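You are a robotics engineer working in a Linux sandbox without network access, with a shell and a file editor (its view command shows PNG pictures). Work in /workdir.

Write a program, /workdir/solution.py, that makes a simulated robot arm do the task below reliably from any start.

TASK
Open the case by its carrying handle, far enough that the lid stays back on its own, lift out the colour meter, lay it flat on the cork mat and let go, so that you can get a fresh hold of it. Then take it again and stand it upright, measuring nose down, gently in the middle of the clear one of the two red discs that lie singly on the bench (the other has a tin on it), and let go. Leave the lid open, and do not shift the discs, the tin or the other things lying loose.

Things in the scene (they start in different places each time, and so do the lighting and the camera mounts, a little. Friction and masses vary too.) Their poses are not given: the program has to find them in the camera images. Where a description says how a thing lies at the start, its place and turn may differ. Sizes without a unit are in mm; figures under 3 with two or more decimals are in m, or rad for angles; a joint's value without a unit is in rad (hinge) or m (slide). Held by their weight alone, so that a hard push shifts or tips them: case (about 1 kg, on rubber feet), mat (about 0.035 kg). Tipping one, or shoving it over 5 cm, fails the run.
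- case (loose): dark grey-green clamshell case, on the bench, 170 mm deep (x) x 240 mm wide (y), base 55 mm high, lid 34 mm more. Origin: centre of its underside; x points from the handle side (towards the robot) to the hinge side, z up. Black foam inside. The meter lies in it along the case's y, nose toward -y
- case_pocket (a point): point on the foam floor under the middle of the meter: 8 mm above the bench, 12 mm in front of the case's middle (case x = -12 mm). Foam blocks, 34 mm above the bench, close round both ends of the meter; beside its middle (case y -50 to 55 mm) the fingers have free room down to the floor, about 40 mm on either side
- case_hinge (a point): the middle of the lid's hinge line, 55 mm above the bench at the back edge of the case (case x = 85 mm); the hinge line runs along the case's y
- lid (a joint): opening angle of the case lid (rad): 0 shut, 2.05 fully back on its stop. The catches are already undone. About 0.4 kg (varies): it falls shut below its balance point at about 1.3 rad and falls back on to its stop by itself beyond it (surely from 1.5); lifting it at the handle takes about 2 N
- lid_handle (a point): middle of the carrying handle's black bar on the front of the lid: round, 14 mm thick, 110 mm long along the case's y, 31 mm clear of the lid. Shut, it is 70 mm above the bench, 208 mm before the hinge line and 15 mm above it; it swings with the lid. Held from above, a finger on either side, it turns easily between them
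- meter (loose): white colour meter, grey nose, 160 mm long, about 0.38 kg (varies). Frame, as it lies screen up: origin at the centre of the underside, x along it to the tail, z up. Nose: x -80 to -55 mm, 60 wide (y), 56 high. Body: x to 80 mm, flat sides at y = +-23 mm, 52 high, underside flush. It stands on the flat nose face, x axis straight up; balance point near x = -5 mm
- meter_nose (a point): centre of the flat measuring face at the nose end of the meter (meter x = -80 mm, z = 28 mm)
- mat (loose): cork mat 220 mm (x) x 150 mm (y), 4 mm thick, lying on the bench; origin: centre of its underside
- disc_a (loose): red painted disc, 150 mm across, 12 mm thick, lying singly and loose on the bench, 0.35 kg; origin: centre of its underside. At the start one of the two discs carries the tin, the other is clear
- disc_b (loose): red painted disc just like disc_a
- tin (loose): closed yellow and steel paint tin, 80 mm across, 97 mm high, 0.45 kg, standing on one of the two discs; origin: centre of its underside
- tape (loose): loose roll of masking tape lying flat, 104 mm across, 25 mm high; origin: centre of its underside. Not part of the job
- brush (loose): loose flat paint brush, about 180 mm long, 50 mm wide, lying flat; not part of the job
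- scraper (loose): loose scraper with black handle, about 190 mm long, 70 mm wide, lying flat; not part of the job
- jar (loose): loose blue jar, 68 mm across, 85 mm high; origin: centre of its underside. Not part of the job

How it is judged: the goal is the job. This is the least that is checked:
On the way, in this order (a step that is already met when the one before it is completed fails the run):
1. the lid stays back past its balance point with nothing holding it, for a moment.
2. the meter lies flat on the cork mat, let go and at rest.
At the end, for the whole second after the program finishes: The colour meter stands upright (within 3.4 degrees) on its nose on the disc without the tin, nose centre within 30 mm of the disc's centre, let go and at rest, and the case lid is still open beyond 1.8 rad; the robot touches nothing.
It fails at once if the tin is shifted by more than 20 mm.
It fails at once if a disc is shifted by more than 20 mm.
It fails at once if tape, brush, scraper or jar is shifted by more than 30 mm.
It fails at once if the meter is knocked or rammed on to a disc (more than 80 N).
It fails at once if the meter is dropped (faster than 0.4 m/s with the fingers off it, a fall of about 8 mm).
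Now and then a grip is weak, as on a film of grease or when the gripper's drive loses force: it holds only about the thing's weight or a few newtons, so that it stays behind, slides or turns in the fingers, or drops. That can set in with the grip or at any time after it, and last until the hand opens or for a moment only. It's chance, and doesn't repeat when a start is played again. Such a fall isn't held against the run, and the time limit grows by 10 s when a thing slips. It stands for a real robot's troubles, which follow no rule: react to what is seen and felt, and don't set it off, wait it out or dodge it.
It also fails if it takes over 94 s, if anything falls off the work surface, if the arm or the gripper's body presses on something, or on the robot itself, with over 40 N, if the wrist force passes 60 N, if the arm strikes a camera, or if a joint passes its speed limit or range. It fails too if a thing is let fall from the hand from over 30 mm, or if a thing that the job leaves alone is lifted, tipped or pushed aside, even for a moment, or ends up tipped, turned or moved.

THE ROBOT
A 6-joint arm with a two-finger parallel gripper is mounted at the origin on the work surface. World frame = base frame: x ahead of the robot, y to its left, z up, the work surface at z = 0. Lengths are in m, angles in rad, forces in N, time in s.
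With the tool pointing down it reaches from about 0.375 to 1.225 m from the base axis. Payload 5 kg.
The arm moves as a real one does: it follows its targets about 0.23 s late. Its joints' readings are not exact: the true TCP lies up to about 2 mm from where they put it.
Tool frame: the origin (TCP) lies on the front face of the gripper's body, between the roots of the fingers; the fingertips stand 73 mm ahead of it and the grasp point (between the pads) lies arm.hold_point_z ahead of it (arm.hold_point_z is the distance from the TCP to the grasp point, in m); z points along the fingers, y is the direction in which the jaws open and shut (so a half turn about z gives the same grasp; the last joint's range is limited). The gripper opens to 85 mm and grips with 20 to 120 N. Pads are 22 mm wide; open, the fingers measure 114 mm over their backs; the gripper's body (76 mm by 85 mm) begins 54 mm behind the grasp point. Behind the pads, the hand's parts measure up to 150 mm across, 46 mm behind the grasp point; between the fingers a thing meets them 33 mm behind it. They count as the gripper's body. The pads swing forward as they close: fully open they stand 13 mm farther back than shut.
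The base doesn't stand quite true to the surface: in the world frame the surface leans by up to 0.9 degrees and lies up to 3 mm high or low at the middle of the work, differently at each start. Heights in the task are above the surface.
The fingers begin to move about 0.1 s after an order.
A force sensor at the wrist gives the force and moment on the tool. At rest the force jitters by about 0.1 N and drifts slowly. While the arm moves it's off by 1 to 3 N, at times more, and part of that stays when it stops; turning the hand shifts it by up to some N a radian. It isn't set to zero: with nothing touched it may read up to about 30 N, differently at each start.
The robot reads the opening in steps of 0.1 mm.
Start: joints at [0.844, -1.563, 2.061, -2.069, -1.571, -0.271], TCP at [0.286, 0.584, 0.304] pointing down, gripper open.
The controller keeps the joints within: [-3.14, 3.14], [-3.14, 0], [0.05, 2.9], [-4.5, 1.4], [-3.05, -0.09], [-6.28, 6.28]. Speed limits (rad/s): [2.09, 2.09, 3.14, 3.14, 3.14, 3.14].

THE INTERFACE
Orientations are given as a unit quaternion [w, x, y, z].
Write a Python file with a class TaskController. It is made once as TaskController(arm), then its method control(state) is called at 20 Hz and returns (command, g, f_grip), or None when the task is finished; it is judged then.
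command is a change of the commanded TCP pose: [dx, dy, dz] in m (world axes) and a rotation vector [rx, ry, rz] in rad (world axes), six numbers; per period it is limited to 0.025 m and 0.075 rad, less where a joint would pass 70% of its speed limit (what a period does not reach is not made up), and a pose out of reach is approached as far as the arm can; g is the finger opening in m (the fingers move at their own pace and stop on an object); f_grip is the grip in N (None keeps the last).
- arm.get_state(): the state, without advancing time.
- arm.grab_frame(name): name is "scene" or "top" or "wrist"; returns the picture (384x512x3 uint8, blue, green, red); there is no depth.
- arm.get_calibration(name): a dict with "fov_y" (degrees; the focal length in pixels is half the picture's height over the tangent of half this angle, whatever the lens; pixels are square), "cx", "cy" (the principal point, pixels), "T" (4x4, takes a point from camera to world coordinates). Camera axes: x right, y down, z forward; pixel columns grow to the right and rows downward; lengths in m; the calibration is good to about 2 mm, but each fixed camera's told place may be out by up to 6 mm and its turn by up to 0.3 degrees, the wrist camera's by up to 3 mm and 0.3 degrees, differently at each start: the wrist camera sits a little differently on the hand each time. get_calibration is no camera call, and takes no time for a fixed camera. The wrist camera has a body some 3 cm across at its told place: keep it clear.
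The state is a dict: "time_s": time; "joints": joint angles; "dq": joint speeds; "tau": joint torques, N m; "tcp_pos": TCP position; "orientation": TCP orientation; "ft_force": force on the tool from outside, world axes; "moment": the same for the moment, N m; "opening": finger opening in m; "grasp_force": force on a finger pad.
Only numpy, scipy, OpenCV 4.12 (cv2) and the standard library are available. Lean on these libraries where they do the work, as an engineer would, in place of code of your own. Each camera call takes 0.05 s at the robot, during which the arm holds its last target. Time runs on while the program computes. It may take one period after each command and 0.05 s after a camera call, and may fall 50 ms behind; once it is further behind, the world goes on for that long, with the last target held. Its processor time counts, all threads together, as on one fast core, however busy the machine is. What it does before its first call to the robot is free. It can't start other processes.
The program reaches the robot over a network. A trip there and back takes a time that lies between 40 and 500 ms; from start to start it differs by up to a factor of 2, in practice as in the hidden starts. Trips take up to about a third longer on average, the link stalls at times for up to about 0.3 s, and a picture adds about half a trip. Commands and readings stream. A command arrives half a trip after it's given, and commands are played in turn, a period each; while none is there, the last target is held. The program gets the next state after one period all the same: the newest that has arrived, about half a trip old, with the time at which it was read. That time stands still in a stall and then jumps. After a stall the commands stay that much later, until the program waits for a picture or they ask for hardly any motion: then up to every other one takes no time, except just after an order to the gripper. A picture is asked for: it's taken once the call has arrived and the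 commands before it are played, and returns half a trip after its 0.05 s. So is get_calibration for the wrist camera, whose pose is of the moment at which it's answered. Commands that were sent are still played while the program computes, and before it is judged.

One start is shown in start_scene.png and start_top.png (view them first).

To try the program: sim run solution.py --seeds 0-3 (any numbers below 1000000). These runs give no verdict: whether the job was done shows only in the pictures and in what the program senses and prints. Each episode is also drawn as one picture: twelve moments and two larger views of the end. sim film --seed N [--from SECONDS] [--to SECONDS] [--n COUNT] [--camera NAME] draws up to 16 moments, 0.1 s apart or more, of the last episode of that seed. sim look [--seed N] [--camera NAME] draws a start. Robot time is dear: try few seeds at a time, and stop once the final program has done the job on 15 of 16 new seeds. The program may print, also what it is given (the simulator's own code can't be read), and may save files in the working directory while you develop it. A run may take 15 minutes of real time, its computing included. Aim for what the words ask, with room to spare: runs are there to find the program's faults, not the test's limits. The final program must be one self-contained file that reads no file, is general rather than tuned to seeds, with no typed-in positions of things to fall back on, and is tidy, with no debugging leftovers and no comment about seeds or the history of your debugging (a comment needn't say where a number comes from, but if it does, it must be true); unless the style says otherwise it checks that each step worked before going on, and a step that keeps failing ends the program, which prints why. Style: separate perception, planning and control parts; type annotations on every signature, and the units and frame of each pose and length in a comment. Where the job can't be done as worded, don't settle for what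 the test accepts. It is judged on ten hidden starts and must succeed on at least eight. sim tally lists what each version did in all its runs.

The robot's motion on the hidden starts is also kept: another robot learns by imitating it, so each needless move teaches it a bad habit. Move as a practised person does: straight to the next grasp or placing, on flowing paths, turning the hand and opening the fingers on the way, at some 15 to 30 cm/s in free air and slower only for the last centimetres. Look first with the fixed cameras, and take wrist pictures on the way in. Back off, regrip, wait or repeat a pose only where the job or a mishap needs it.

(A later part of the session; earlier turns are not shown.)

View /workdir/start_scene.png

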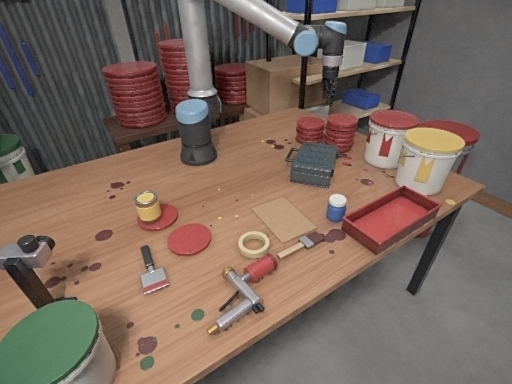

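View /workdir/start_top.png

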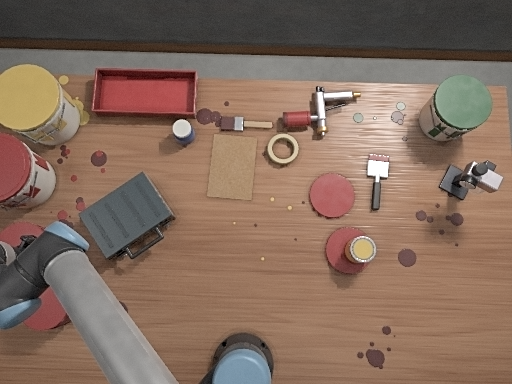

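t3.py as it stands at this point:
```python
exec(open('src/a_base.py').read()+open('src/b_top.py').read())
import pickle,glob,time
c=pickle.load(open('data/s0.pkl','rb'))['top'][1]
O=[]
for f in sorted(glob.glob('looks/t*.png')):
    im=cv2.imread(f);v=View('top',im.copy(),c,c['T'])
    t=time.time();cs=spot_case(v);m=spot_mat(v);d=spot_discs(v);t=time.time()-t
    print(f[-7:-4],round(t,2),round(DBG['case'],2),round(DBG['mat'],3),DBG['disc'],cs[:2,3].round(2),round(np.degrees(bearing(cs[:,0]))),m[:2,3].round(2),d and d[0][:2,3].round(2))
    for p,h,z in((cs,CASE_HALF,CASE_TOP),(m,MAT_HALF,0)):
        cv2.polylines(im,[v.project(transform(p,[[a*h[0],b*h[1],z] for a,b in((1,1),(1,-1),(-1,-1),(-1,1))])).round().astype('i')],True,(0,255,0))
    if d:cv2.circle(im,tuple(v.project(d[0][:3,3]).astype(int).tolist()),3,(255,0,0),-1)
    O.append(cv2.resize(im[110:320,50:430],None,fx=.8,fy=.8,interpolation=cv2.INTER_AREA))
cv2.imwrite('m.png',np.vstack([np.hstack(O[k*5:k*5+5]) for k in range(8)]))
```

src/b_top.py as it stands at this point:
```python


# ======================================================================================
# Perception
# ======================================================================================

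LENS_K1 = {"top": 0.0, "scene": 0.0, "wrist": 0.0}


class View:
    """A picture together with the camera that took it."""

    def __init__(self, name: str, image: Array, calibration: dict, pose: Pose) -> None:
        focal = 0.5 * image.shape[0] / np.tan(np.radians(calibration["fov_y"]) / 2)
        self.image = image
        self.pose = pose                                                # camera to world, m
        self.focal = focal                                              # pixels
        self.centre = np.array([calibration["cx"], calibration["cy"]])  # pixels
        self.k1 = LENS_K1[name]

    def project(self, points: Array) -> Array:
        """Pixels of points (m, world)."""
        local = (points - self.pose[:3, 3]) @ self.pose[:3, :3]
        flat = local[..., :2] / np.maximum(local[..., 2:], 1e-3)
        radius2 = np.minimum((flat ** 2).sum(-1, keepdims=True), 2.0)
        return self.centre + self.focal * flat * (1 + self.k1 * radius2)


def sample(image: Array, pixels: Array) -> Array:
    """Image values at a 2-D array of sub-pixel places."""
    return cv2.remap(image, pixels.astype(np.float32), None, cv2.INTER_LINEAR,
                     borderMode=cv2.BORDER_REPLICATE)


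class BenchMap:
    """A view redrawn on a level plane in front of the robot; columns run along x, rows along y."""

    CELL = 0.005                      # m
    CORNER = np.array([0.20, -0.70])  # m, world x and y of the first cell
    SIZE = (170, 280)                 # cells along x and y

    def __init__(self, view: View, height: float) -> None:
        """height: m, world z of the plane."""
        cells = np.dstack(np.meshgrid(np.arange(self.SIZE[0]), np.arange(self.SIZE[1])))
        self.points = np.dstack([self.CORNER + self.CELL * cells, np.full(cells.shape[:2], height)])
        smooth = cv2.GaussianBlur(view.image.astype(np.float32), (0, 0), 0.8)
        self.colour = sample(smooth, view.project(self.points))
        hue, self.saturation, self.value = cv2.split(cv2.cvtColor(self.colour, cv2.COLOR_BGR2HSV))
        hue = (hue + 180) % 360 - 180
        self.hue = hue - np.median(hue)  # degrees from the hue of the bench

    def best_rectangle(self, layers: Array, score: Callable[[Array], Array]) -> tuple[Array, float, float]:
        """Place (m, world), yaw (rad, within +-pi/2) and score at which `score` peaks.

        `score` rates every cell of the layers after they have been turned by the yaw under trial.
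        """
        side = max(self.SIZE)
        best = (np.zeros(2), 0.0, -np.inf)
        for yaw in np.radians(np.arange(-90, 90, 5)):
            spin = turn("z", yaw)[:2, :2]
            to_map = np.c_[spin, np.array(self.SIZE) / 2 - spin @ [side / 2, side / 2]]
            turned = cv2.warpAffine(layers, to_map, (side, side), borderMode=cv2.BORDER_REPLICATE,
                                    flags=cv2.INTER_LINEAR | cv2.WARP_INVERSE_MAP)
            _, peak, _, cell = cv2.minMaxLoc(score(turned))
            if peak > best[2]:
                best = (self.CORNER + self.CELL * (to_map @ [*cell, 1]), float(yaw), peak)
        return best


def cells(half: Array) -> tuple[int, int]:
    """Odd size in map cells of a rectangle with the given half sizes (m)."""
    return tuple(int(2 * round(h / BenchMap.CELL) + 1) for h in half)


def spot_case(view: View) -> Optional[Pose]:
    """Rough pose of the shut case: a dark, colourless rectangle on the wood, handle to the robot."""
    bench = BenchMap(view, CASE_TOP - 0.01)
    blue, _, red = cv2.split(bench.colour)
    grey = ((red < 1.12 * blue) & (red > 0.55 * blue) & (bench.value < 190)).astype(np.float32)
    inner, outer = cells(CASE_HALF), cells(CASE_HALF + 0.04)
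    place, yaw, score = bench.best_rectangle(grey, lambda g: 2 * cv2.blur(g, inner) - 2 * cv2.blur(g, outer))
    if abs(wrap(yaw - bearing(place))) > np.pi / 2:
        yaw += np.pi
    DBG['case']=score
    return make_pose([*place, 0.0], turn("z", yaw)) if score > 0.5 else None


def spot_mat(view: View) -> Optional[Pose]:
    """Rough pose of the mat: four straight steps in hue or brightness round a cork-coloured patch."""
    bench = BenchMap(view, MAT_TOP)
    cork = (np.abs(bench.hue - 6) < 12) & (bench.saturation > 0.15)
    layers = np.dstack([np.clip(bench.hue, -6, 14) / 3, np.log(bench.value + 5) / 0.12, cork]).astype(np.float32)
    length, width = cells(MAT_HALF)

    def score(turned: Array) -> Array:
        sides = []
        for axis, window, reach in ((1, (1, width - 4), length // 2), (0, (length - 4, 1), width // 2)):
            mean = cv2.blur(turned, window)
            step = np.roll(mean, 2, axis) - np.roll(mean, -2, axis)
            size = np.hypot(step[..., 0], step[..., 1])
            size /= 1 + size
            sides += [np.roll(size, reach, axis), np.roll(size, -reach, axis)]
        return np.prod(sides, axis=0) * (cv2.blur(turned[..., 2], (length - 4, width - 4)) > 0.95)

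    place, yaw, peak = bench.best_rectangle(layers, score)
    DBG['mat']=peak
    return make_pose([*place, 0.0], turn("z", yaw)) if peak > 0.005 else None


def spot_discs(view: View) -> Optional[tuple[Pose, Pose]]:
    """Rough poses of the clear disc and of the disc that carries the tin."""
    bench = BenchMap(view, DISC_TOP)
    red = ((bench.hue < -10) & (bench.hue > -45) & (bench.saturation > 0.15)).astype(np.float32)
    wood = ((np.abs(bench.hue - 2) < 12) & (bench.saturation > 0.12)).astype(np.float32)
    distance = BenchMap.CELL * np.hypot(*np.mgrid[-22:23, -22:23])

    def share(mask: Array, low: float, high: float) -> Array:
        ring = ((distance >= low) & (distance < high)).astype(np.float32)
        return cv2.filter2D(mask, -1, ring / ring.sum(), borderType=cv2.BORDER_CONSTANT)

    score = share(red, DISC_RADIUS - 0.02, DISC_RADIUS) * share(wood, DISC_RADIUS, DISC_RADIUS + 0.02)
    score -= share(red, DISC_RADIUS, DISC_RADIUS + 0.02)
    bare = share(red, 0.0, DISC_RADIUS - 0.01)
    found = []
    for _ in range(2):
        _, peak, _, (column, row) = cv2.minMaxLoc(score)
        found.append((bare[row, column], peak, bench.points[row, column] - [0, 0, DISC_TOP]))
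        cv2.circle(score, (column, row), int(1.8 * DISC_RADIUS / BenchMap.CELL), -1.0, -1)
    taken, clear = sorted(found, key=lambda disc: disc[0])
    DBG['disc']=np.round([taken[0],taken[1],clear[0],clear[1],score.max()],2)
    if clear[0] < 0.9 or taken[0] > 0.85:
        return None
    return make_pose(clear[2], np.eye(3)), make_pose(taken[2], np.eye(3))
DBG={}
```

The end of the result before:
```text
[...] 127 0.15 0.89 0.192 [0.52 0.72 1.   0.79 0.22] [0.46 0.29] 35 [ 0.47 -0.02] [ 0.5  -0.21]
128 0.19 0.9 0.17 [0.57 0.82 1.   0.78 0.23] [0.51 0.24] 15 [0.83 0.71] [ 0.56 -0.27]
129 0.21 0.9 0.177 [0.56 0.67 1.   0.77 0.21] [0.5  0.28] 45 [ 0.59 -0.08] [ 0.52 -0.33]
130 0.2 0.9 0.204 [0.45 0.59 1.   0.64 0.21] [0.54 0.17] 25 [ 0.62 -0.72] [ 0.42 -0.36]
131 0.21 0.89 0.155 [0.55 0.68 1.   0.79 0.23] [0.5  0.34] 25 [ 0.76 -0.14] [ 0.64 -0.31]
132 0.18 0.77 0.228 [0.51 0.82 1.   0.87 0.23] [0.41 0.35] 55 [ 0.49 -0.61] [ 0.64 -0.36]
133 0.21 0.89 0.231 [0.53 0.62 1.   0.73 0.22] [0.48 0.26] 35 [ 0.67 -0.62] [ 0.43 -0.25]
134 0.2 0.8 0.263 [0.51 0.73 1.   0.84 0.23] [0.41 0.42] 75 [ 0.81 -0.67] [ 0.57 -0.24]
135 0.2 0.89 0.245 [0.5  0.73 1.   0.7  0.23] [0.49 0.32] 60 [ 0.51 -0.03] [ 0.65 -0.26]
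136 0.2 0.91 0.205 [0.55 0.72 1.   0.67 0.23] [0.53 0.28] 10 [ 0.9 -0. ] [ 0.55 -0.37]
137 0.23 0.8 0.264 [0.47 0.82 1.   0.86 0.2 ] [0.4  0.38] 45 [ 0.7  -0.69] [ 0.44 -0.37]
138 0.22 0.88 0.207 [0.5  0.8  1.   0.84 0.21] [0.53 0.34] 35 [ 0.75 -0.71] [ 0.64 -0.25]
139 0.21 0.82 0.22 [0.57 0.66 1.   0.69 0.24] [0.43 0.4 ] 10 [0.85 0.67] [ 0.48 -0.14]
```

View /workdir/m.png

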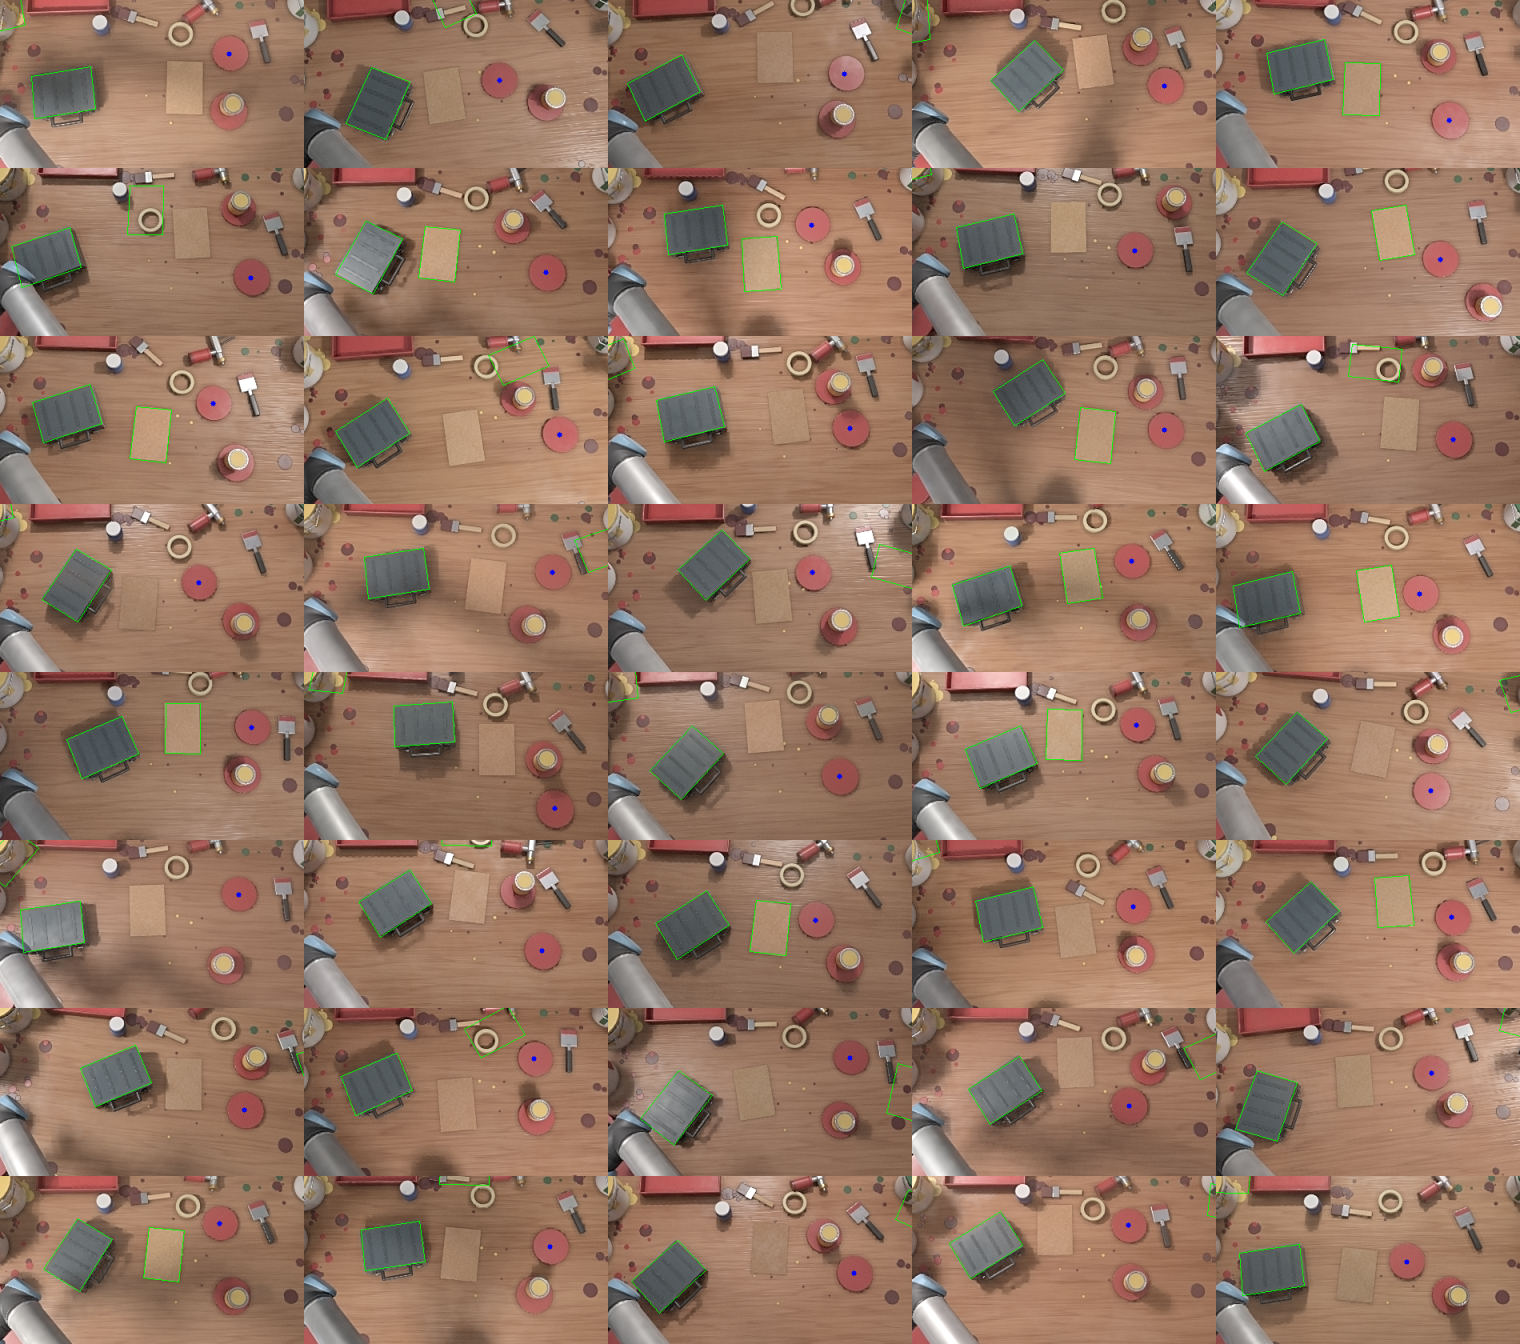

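```bash
cd /workdir; python3 - <<'E'
s=open('src/b_top.py').read()
s=s.replace('''    cork = (np.abs(bench.hue - 6) < 12) & (bench.saturation > 0.15)
    layers = np.dstack([np.clip(bench.hue, -6, 14) / 3, np.log(bench.value + 5) / 0.12, cork]).astype(np.float32)
''','''    tones = np.dstack([np.clip(bench.hue, -6, 16) / 3, np.log(bench.value + 5) / 0.12])
    plain = np.linalg.norm(tones - cv2.blur(tones, (7, 7)), axis=2) < 0.3
    cork = plain & (np.abs(bench.hue - 6) < 10) & (bench.saturation > 0.15)
    layers = np.dstack([tones, cork]).astype(np.float32)
''').replace("(length - 4, width - 4)) > 0.95","(length - 8, width - 8)) > 0.98").replace("round a cork-coloured patch","round a plain patch")
open('src/b_top.py','w').write(s)
E
python3 t3.py | cut -c1-22,48-
```

View /workdir/m.png

```text
100 0.19 0.91 0.172 [0[0.43 0.37] 10 [ 0.48 -0.11] [ 0.62 -0.3 ]
101 0.15 0.87 0.138 [0[0.39 0.32] 70 [0.43 0.07] [ 0.5  -0.16]
102 0.14 0.91 0.045 [0[0.45 0.4 ] 30 [ 0.6  -0.03] [ 0.54 -0.34]
103 0.19 0.91 0.175 [0[0.5  0.17] 45 [ 0.59 -0.1 ] [ 0.49 -0.4 ]
104 0.14 0.92 0.16 [0.0.54 0.3 ] 15 [0.46 0.05] [ 0.34 -0.31]
105 0.18 0.75 0.128 [0[0.44 0.44] 20 [ 0.57 -0.14] [ 0.38 -0.39]
106 0.19 0.9 0.236 [0.0.45 0.36] 65 [0.48 0.09] [ 0.4  -0.35]
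107 0.18 0.89 0.195 [0[0.56 0.28] 10 [0.44 0.02] [ 0.6  -0.19]
108 0.19 0.91 0.242 [0[0.51 0.32] 15 [0.6  0.01] [ 0.5  -0.27]
109 0.16 0.89 0.222 [0[0.44 0.36] 60 [ 0.57 -0.08] [ 0.46 -0.28]
110 0.19 0.9 0.172 [0.0.49 0.36] 20 [0.43 0.03] [ 0.56 -0.23]
111 0.15 0.89 0.126 [0[0.42 0.35] 35 [ 0.41 -0.01] [ 0.43 -0.41]
112 0.15 0.92 0.072 [0[0.49 0.3 ] 15 [ 0.63 -0.57] [ 0.46 -0.35]
113 0.19 0.9 0.153 [0.0.58 0.17] 35 [ 0.42 -0.11] [ 0.45 -0.4 ]
114 0.15 0.88 0.196 [0[0.4  0.35] 30 [ 0.47 -0.11] [ 0.41 -0.34]
115 0.19 0.87 0.08 [0.0.48 0.32] 60 [ 0.55 -0.33] [ 0.51 -0.17]
116 0.15 0.9 0.094 [0.0.53 0.26] 10 [ 0.5 -0.1] [ 0.56 -0.38]
117 0.18 0.91 0.144 [0[0.56 0.21] 45 [ 0.45 -0.03] [ 0.55 -0.2 ]
118 0.14 0.9 0.218 [0.0.44 0.33] 20 [ 0.54 -0.05] [ 0.6  -0.26]
119 0.19 0.81 0.215 [0[0.42 0.42] 15 [ 0.47 -0.02] [ 0.46 -0.19]
120 0.16 0.91 0.18 [0.0.51 0.22] 25 [ 0.61 -0.1 ] [ 0.62 -0.4 ]
121 0.18 0.89 0.124 [0[0.6  0.15] 5 [ 0.52 -0.15] [ 0.28 -0.38]
122 0.17 0.91 0.12 [0.0.44 0.31] 50 [0.61 0.01] [ 0.4  -0.31]
123 0.18 0.89 0.219 [0[0.46 0.27] 25 [0.58 0.03] [ 0.62 -0.28]
124 0.15 0.91 0.04 [0.0.5  0.33] 50 [ 0.67 -0.49] [ 0.34 -0.24]
125 0.19 0.81 0.149 [0[0.46 0.42] 10 [0.55 0.05] [ 0.62 -0.34]
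126 0.21 0.9 0.124 [0.0.55 0.27] 35 [ 0.61 -0.03] [ 0.38 -0.34]
127 0.2 0.89 0.192 [0.0.46 0.29] 35 [ 0.47 -0.02] [ 0.5  -0.21]
128 0.14 0.9 0.078 [0.0.51 0.24] 15 [ 0.7  -0.53] [ 0.56 -0.27]
129 0.15 0.9 0.177 [0.0.5  0.28] 45 [ 0.59 -0.08] [ 0.52 -0.33]
130 0.14 0.9 0.098 [0.0.54 0.17] 25 [ 0.53 -0.1 ] [ 0.42 -0.36]
131 0.14 0.89 0.114 [0[0.5  0.34] 25 [ 0.65 -0.56] [ 0.64 -0.31]
132 0.14 0.77 0.193 [0[0.41 0.35] 55 [0.48 0.05] [ 0.64 -0.36]
133 0.15 0.89 0.13 [0.0.48 0.26] 35 [ 0.62 -0.02] [ 0.43 -0.25]
134 0.16 0.8 0.161 [0.0.41 0.42] 75 [0.53 0.09] [ 0.57 -0.24]
135 0.14 0.89 0.245 [0[0.49 0.32] 60 [ 0.51 -0.03] [ 0.65 -0.26]
136 0.16 0.91 0.141 [0[0.53 0.28] 10 [0.51 0.  ] [ 0.55 -0.37]
137 0.16 0.8 0.059 [0.0.4  0.38] 45 [ 0.54 -0.01] [ 0.44 -0.37]
138 0.16 0.88 0.077 [0[0.53 0.34] 35 [0.62 0.07] [ 0.64 -0.25]
139 0.16 0.82 0.083 [0[0.43 0.4 ] 10 [0.43 0.07] [ 0.48 -0.14]
```

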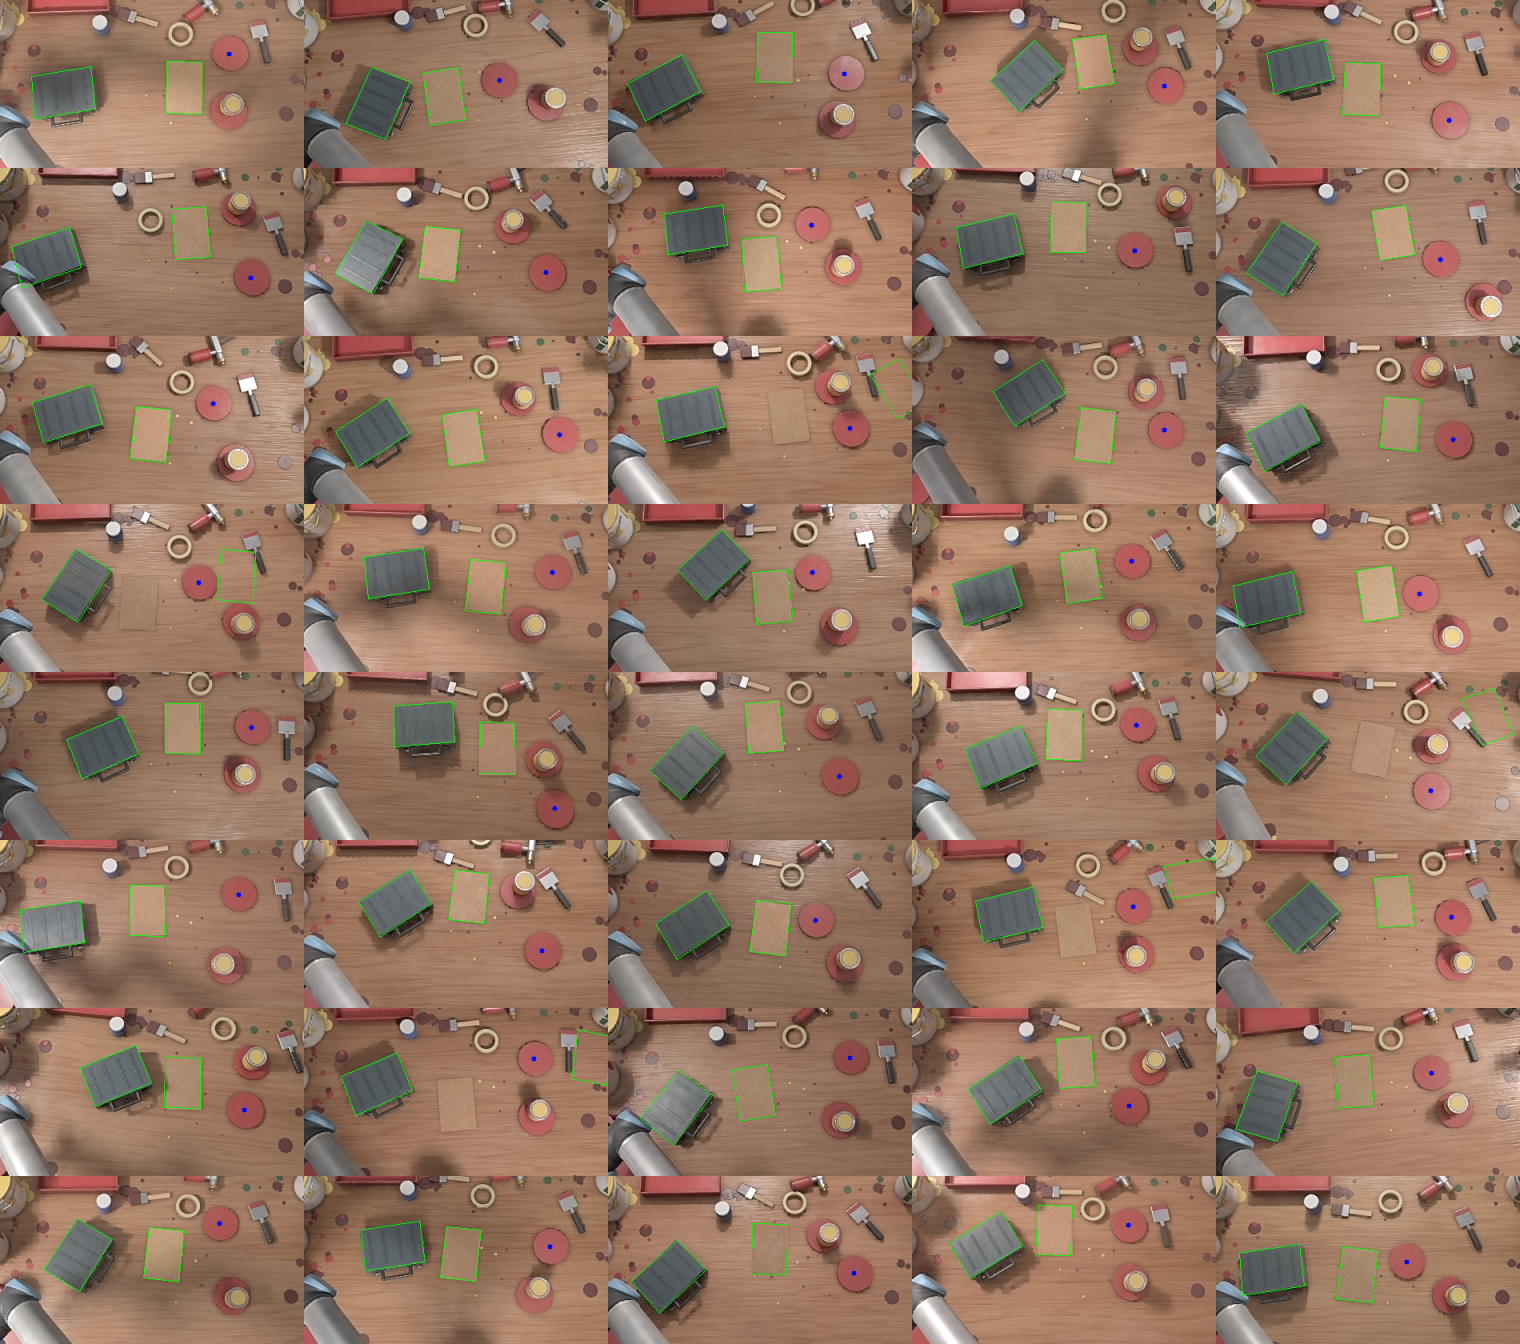

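```bash
cd /workdir; python3 - <<'E'
s=open('src/b_top.py').read()
a=s.index('def spot_mat');b=s.index('def spot_discs')
s=s[:a]+'''def spot_mat(view: View) -> Optional[Pose]:
    """Rough pose of the mat: a plain patch, a shade yellower than the wood, with four whole edges."""
    bench = BenchMap(view, MAT_TOP)
    tones = np.dstack([np.clip(bench.hue, -6, 16), 25 * np.log(bench.value + 5)])
    plain = np.linalg.norm(tones - cv2.blur(tones, (7, 7)), axis=2) < 1.0
    cork = plain & (np.abs(bench.hue - 6) < 10) & (bench.saturation > 0.15)
    length, width = cells(MAT_HALF)

    def score(turned: Array) -> Array:
        hue, light, inside = cv2.split(turned)
        energy = [cv2.blur(slope ** 2, (3, 3)) for slope in np.gradient(light)]
        sides = []
        for axis, window, reach in ((1, (1, width - 4), length // 2), (0, (length - 4, 1), width // 2)):
            step = cv2.blur(np.clip(np.roll(hue, -2, axis) - np.roll(hue, 2, axis), -1, 1), window)
            line = cv2.blur((energy[axis] - energy[1 - axis]) / (energy[0] + energy[1] + 0.05), window)
            sides += [np.roll(0.7 * line + step, reach, axis), np.roll(0.7 * line - step, -reach, axis)]
        filled = cv2.blur(inside, (length - 8, width - 8))
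        return (np.mean(sides, axis=0) + np.min(sides, axis=0)) * (filled > 0.85)

    place, yaw, peak = bench.best_rectangle(np.dstack([tones, cork]).astype(np.float32), score)
    DBG['mat']=peak
    return make_pose([*place, 0.0], turn("z", yaw)) if peak > 0.5 else None


'''+s[b:]
open('src/b_top.py','w').write(s)
E
cat >> t3.py <<'E'
R=[]
for f in sorted(glob.glob('looks/t*.png')):
    im=cv2.imread(f);v=View('top',im,c,c['T']);m=spot_mat(v);a=DBG['mat']
    cv2.circle(im,tuple(v.project(m[:3,3]).astype(int).tolist()),18,(255,0,0),-1);spot_mat(v);R.append((round(a,1),round(DBG['mat'],1)))
print(R)
E
python3 t3.py | tail -1
```

View /workdir/m.png

```text
[(3.3, 1.6), (3.1, 1.0), (3.1, 1.1), (3.2, 1.4), (3.2, 1.2), (3.1, 1.2), (3.3, 1.1), (3.1, 1.2), (3.3, 1.5), (3.3, 1.0), (3.3, 1.0), (3.1, 1.3), (2.9, 1.3), (3.3, 1.3), (3.2, 1.5), (2.8, 1.2), (2.9, 1.5), (3.0, 1.3), (3.0, 1.2), (3.3, 1.2), (3.3, 1.4), (3.2, 1.1), (3.1, 1.1), (3.2, 1.3), (2.7, 1.2), (3.3, 1.2), (3.2, 1.4), (3.3, 1.6), (3.0, 1.5), (3.1, 1.2), (3.1, 1.3), (3.2, 1.5), (3.0, 1.1), (3.1, 1.5), (3.0, 1.0), (3.3, 1.5), (3.0, 1.3), (2.7, 1.2), (2.9, 1.5), (2.9, 1.4)]
```

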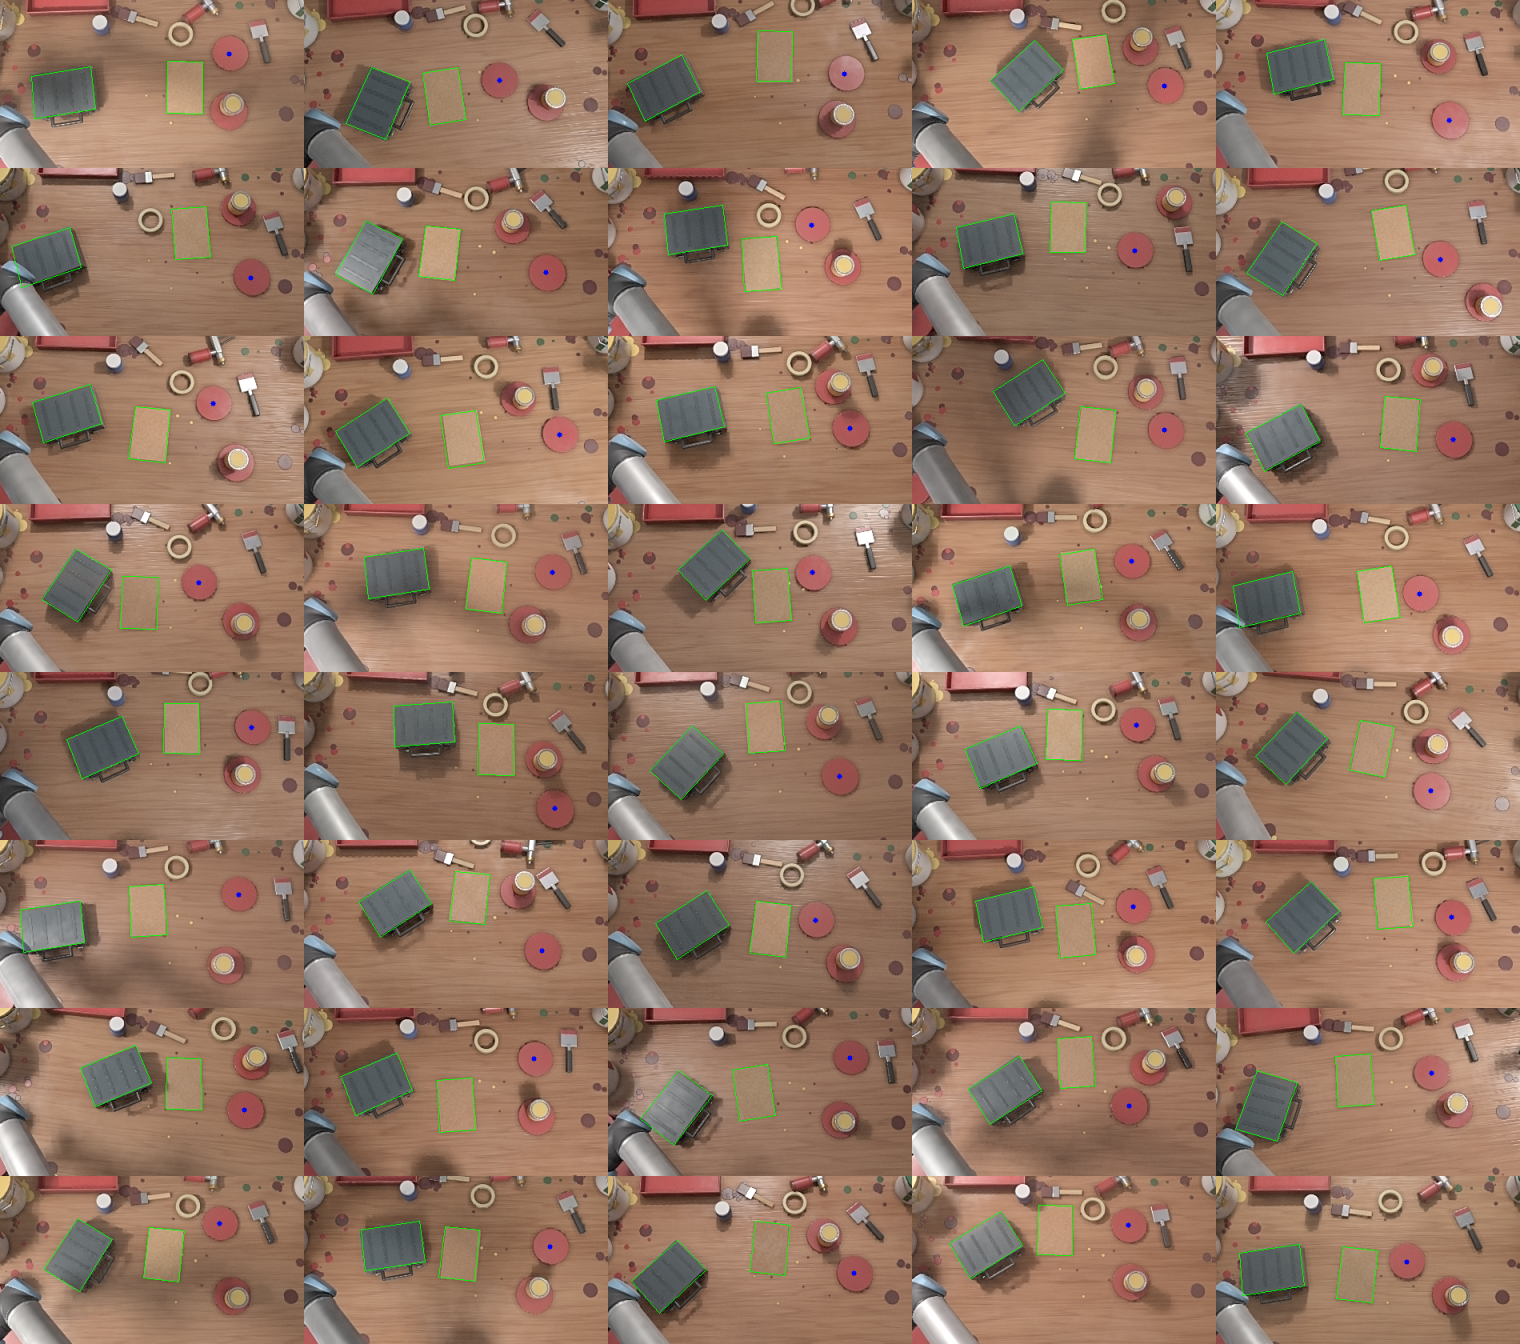

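```bash
cd /workdir; sed -i 's/if peak > 0.5 else None/if peak > 2.0 else None/' src/b_top.py
cat > src/d_path.py <<'E'


PERIOD = 0.05        # s between commands
CRUISE = 0.28        # m/s in free air
TURN_LEVER = 0.21    # m of path that one radian of turning counts for
PATH_SCALE = np.array([1, 1, 1, TURN_LEVER, TURN_LEVER])


def rounded(corners: Sequence[Hand], cut: float) -> Array:
    """Polyline through Hands whose corners are rounded off over up to `cut` (m) on either side."""
    corners = np.array(corners)
    lengths = np.maximum(np.linalg.norm(np.diff(corners, axis=0) * PATH_SCALE, axis=1), 1e-9)
    room = np.full(len(lengths), 0.5)
    room[[0, -1]] = 0.7
    share = np.minimum(cut / lengths, room)
    t = np.linspace(0, 1, 25)[:, None]
    pieces = [corners[:1]]
    for i in range(1, len(corners) - 1):
        back, ahead = share[i - 1] * (corners[i - 1] - corners[i]), share[i] * (corners[i + 1] - corners[i])
        pieces.append(corners[i] + (1 - t) ** 2 * back + t ** 2 * ahead)
    return np.vstack(pieces + [corners[-1:]])


def timed(path: Array, speed: float, end_speed: float = 0.0) -> Array:
    """One Hand per period along a polyline, easing up to `speed` and down to `end_speed` (m/s)."""
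    speed_up, slow_down = 0.6, 0.4  # m/s^2
    along = np.r_[0, np.cumsum(np.linalg.norm(np.diff(path, axis=0) * PATH_SCALE, axis=1))]
    if along[-1] < 1e-5:
        return path[-1:]
    s = np.linspace(0, along[-1], 400)
    v = np.minimum(speed, np.sqrt(np.minimum(2 * speed_up * s, end_speed ** 2 + 2 * slow_down * s[::-1])))
    t = np.r_[0, np.cumsum(2 * np.diff(s) / (v[1:] + v[:-1]))]
    stops = np.interp(np.linspace(0, t[-1], int(np.ceil(t[-1] / PERIOD)) + 1)[1:], t, s)
    return np.column_stack([np.interp(stops, along, column) for column in path.T])
E
cat > src/e_robot.py <<'E'


# ======================================================================================
# Control
# ======================================================================================

class Robot:
    """Streams planned motions to the arm and reads its senses."""

    def __init__(self, arm: Any, state: dict) -> None:
        self.arm = arm
        self.state = state
        self.commanded = self.tool()  # TCP pose last asked for, world
        self.target = np.r_[transform(self.commanded, [0, 0, HOLD_Z]), bearing(self.commanded[:, 0]), 0.0]
        self.opening = 0.085
        self.grip = 20.0

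    def tool(self) -> Pose:
        """Measured TCP pose, world."""
        rotation = Rotation.from_quat(self.state["orientation"], scalar_first=True)
        return make_pose(self.state["tcp_pos"], rotation.as_matrix())

    def step(self, hand: Hand) -> Command:
        """The command that moves the target to `hand`."""
        pose = tool_pose(hand)
        spin = Rotation.from_matrix(pose[:3, :3] @ self.commanded[:3, :3].T).as_rotvec()
        change = np.r_[pose[:3, 3] - self.commanded[:3, 3], spin]
        self.target, self.commanded = np.array(hand), pose
        return change, self.opening, self.grip

    def move(self, *hands, speed=CRUISE):
        for hand in timed(rounded([self.target, *hands], 0.05), speed):
            yield self.step(hand)

    def hold(self, n):
        for _ in range(n):
            yield self.step(self.target)
E
cat > survey_tail.py <<'E'
import pickle
class TaskController:
    def __init__(s,arm): s.arm=arm;s.r=None;s.log=[];s.pics=[]
    def control(s,st):
        if s.r is None: s.r=Robot(s.arm,st);s.g=s.run()
        s.r.state=st
        c=next(s.g,None)
        s.log.append((st,s.r.commanded.copy()))
        if c is None: pickle.dump((s.log,s.pics),open('/workdir/data/survey.pkl','wb'))
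        return c
    def pic(s,n):
        s.pics.append((n,s.arm.grab_frame(n),s.arm.get_calibration(n),s.r.tool(),s.r.state));return s.pics[-1]
    def run(s):
        r=s.r
        _,im,c,_,_=s.pic('top');s.pic('scene');v=View('top',im,c,c['T'])
        case=spot_case(v);mat=spot_mat(v);d=spot_discs(v)[0]
        h=bearing(case[:,0])-np.pi/2
        P=[np.r_[transform(case,[-.123,0,.17]),h,0],np.r_[transform(case,[-.123,.03,.23]),h,0],np.r_[transform(case,[-.08,.05,.28]),h,0]]
        m=mat[:3,3]
        P+=[np.r_[m+[0,0,.3],-1.5,0],np.r_[m+[.1,-.1,.3],-2,0],np.r_[m+[.1,0,.25],-2.5,.4],np.r_[m+[0,-.2,.3],-2,-.3],np.r_[m+[0,-.25,.35],-1.3,0],np.r_[m+[-.2,-.35,.35],-1.0,0]]
        for p in P:
            yield from r.move(p);yield from r.hold(12);s.pic('wrist')
        s.pic('top');s.pic('scene')
E
cat src/a_base.py src/b_top.py src/d_path.py src/e_robot.py survey_tail.py > survey.py; sim run survey.py --seeds 0
python3 - <<'E'
import pickle,cv2,numpy as np
np.set_printoptions(precision=4,suppress=True,linewidth=200)
L,P=pickle.load(open('data/survey.pkl','rb'))
I=[p[1] for p in P if p[0]=='wrist']
cv2.imwrite('m.png',np.vstack([np.hstack(I[k*3:k*3+3]) for k in range(3)]))
for p in P[2:5]:print((np.linalg.inv(p[3])@p[2]['T'])[:3].ravel())
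for st,c in L[:100:2]:print(round(st['time_s'],2),c[:3,3],(st['tcp_pos']-c[:3,3])*1e3,(st['ft_force']-L[0][0]['ft_force']).round(1),(st['moment']-L[0][0]['moment']).round(2))
for p in P:print(p[4]['ft_force'],p[4]['moment'])
E
```

View /workdir/m.png

```text
seed 0: ran (22.82 s, 0.14 s of it while the program computed)
  peaks (forces smoothed over 0.04 s; joint_speed as a share of its limit): {'wrist_N': 0.95, 'joint_speed': 0.35}
seed 0 drawn, picture: /workdir/pics/film_4_0.png
1 run
[-0.     -0.9585 -0.285   0.0724  1.      0.0001 -0.0005 -0.0217  0.0006 -0.285   0.9585 -0.0702]
[ 0.0008 -0.9585 -0.285   0.0722  1.      0.0009 -0.0003 -0.0217  0.0006 -0.285   0.9585 -0.0703]
[ 0.0008 -0.9585 -0.2851  0.0722  1.      0.0009 -0.0003 -0.0218  0.0005 -0.2851  0.9585 -0.0703]
0.0 [0.2863 0.5832 0.3038] [-0.1948  0.4321  0.1403] [0. 0. 0.] [0. 0. 0.]
0.49 [0.2873 0.5809 0.3031] [-1.2155  2.7563  0.8958] [-0.   0.1 -0.1] [ 0.01 -0.01  0.01]
0.59 [0.2895 0.576  0.3015] [-3.2821  7.5349  2.4419] [-0.4  0.3 -0.2] [ 0.02  0.02 -0.  ]
0.7 [0.2927 0.5687 0.2991] [-6.1592 14.0591  4.544 ] [-0.7  0.3  0.1] [0.03 0.02 0.01]
0.78 [0.297 0.559 0.296] [-9.6569 22.0497  7.1285] [-1.1  0.4  0.3] [ 0.05  0.03 -0.01]
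0.89 [0.302  0.5475 0.2923] [-12.9944  29.643    9.5692] [-0.6 -0.4 -0.8] [0.02 0.02 0.02]
1.0 [0.3071 0.536  0.2886] [-15.6616  35.8312  11.5713] [ 0.1  0.7 -0.7] [0.03 0.05 0.01]
1.1 [0.3121 0.5245 0.2849] [-17.3751  39.8362  12.8606] [ 0.   0.3 -0.3] [0.02 0.04 0.03]
1.2 [0.3172 0.513  0.2812] [-18.2005  41.8253  13.5041] [ 1.2  1.6 -0.4] [0.01 0.05 0.  ]
1.3 [0.3222 0.5015 0.2775] [-18.529   42.7236  13.7997] [-1.7 -0.2 -0.4] [-0.03  0.06  0.01]
1.4 [0.3273 0.49   0.2738] [-18.6743  43.0956  13.9188] [ 0.2  2.  -0.7] [-0.06  0.09  0.01]
1.49 [0.3323 0.4785 0.2701] [-19.1332  44.2056  14.2864] [0.8 1.  0.4] [-0.05  0.07  0.03]
1.6 [0.3374 0.467  0.2664] [-18.7347  43.3215  13.9906] [0.4 1.2 0.8] [-0.05  0.09  0.05]
1.69 [0.3424 0.4555 0.2627] [-19.1578  44.3075  14.3178] [ 0.5 -0.7 -0.7] [-0.05  0.13  0.05]
1.8 [0.3475 0.444  0.259 ] [-18.7457  43.3625  14.0049] [-0.8  0.8 -0.5] [-0.07  0.14  0.08]
1.9 [0.3525 0.4325 0.2553] [-18.7413  43.3677  14.0066] [ 1.1 -0.6  0. ] [-0.06  0.17  0.09]
2.0 [0.3576 0.421  0.2515] [-18.7347  43.365   14.0064] [ 0.7 -0.6  0.5] [-0.05  0.19  0.1 ]
2.1 [0.3626 0.4095 0.2478] [-18.7441  43.3648  13.9945] [ 0.1 -0.2  1.4] [-0.04  0.21  0.11]
2.19 [0.3677 0.398  0.2441] [-19.1649  44.3317  14.3002] [-0.6 -0.1 -0.4] [-0.03  0.22  0.13]
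2.3 [0.3728 0.3865 0.2404] [-18.7452  43.3773  13.9863] [0.5 1.  1.3] [-0.01  0.25  0.13]
2.39 [0.3778 0.375  0.2367] [-19.1623  44.3267  14.2918] [-0.3 -1.6 -0.7] [-0.03  0.25  0.15]
2.5 [0.3824 0.3645 0.2333] [-18.3226  42.4326  13.6789] [-0.4 -0.8 -0.7] [0.   0.26 0.16]
2.6 [0.3864 0.3555 0.2304] [-17.1964  39.8786  12.8561] [-0.3 -2.1 -0.2] [0.   0.29 0.16]
2.7 [0.3896 0.3482 0.2281] [-15.3637  35.7999  11.5731] [ 0.2  0.4 -1.2] [0.02 0.28 0.18]
2.8 [0.3921 0.3425 0.2263] [-13.1661  30.6245   9.8607] [ 1.5 -0.8 -1.8] [0.03 0.29 0.18]
2.9 [0.3939 0.3385 0.2249] [-10.695   24.9097   8.0139] [ 0.9 -2.   0.6] [0.03 0.28 0.19]
2.98 [0.3949 0.336  0.2242] [-8.693  20.2366  6.4922] [ 0.4 -2.5  0.5] [0.04 0.29 0.2 ]
3.1 [0.3953 0.3352 0.2239] [-5.5304 12.9028  4.1414] [1.2 0.1 0.5] [0.05 0.3  0.22]
3.19 [0.3953 0.3352 0.2239] [-3.4291  7.9972  2.5512] [ 0.1 -1.9  0.4] [0.05 0.28 0.21]
3.29 [0.3953 0.3352 0.2239] [-1.7971  4.2114  1.3432] [ 0.5 -1.3 -0.3] [0.06 0.31 0.2 ]
3.4 [0.3953 0.3352 0.2239] [-0.7783  1.8366  0.5853] [-0.2 -1.5  0.3] [0.08 0.31 0.23]
3.5 [0.3953 0.3352 0.2239] [-0.3387  0.7994  0.2469] [ 0.3 -0.7 -0.4] [0.1  0.3  0.22]
3.6 [0.3953 0.3352 0.2239] [-0.1408  0.3363  0.1086] [-0.2 -0.8 -0.4] [0.1  0.3  0.21]
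3.7 [0.3953 0.3352 0.2239] [-0.0571  0.15    0.0494] [ 0. -1. -0.] [0.11 0.32 0.21]
4.0 [0.3951 0.3365 0.2266] [ 0.2293 -1.2991 -2.6552] [-0.1 -0.8 -0.2] [0.12 0.31 0.22]
4.09 [0.3944 0.3405 0.2346] [  0.9183  -5.2234 -10.6422] [ 0.1 -0.9 -0.2] [0.1  0.32 0.2 ]
4.2 [0.3932 0.347  0.2479] [  1.9363 -11.3998 -23.2192] [ 0.5 -1.5 -0.1] [0.08 0.31 0.21]
4.29 [0.392  0.354  0.2621] [  2.9019 -16.9335 -34.4755] [-0.1 -1.2 -0.6] [0.08 0.29 0.22]
4.4 [0.3911 0.3593 0.2728] [  3.2078 -18.2911 -37.3238] [-0.7 -0.8 -0.6] [0.08 0.3  0.21]
4.5 [0.3904 0.3628 0.2799] [  3.0634 -16.3521 -33.4725] [ 0.3 -0.9 -1. ] [0.11 0.3  0.21]
4.59 [0.3901 0.3645 0.2835] [  2.5707 -12.7855 -26.2589] [ 0.8 -1.  -0.9] [0.12 0.32 0.21]
4.7 [0.3901 0.3648 0.2839] [  1.6852  -7.5794 -15.6113] [-0.2 -2.1  0.6] [0.14 0.29 0.21]
4.79 [0.3901 0.3648 0.2839] [ 1.0243 -4.2171 -8.7185] [-0.1 -1.1  0. ] [0.14 0.32 0.21]
4.89 [0.3901 0.3648 0.2839] [ 0.5396 -1.948  -4.0142] [ 0.3 -1.1  0.6] [0.14 0.31 0.21]
4.99 [0.3901 0.3648 0.2839] [ 0.2542 -0.8297 -1.7178] [ 0.6 -1.   0.1] [0.11 0.3  0.21]
5.1 [0.3901 0.3648 0.2839] [ 0.1032 -0.3215 -0.6727] [-0.2 -1.  -0.4] [0.11 0.3  0.22]
5.2 [0.3901 0.3648 0.2839] [ 0.054  -0.1211 -0.2574] [ 0.  -1.3 -0.3] [0.1  0.3  0.21]
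5.3 [0.3905 0.365  0.2844] [-0.3627 -0.3168 -0.6129] [ 0.2 -1.1 -0.2] [0.11 0.3  0.21]
5.61 [0.3935 0.3671 0.2883] [-3.416  -2.3814 -4.392 ] [ 0.2 -1.  -0. ] [0.1 0.3 0.2]
5.72 [0.3996 0.3714 0.2961] [ -9.3867  -6.5495 -12.0766] [ 0.1 -1.5 -0.1] [0.11 0.33 0.23]
[  5.5693  10.8969 -18.2645] [ 0.2509 -0.3197 -0.1129]
[  5.5693  10.8969 -18.2645] [ 0.2509 -0.3197 -0.1129]
[  5.7013  10.0426 -18.5051] [ 0.3732 -0.0047  0.0987]
[  5.8071   9.8048 -18.4146] [ 0.3627 -0.0236  0.0958]
[  5.4437   9.9544 -18.2813] [0.355  0.0015 0.0959]
[  5.5751  10.0365 -18.5003] [ 0.3939 -0.0194  0.0935]
[  5.4492   9.8229 -18.3157] [ 0.4633 -0.0502  0.1011]
[  5.0388  10.1403 -17.8561] [ 1.0876 -0.93    0.0167]
[  5.5165  10.0169 -18.5435] [-0.2536  0.2979  0.1098]
[  5.8135  10.0366 -18.2057] [ 0.3561 -0.0102  0.119 ]
[  5.8371  10.1963 -18.1397] [ 0.3197 -0.0339  0.0675]
[  5.8371  10.1963 -18.1397] [ 0.3197 -0.0339  0.0675]
[  5.8371  10.1963 -18.1397] [ 0.3197 -0.0339  0.0675]
```

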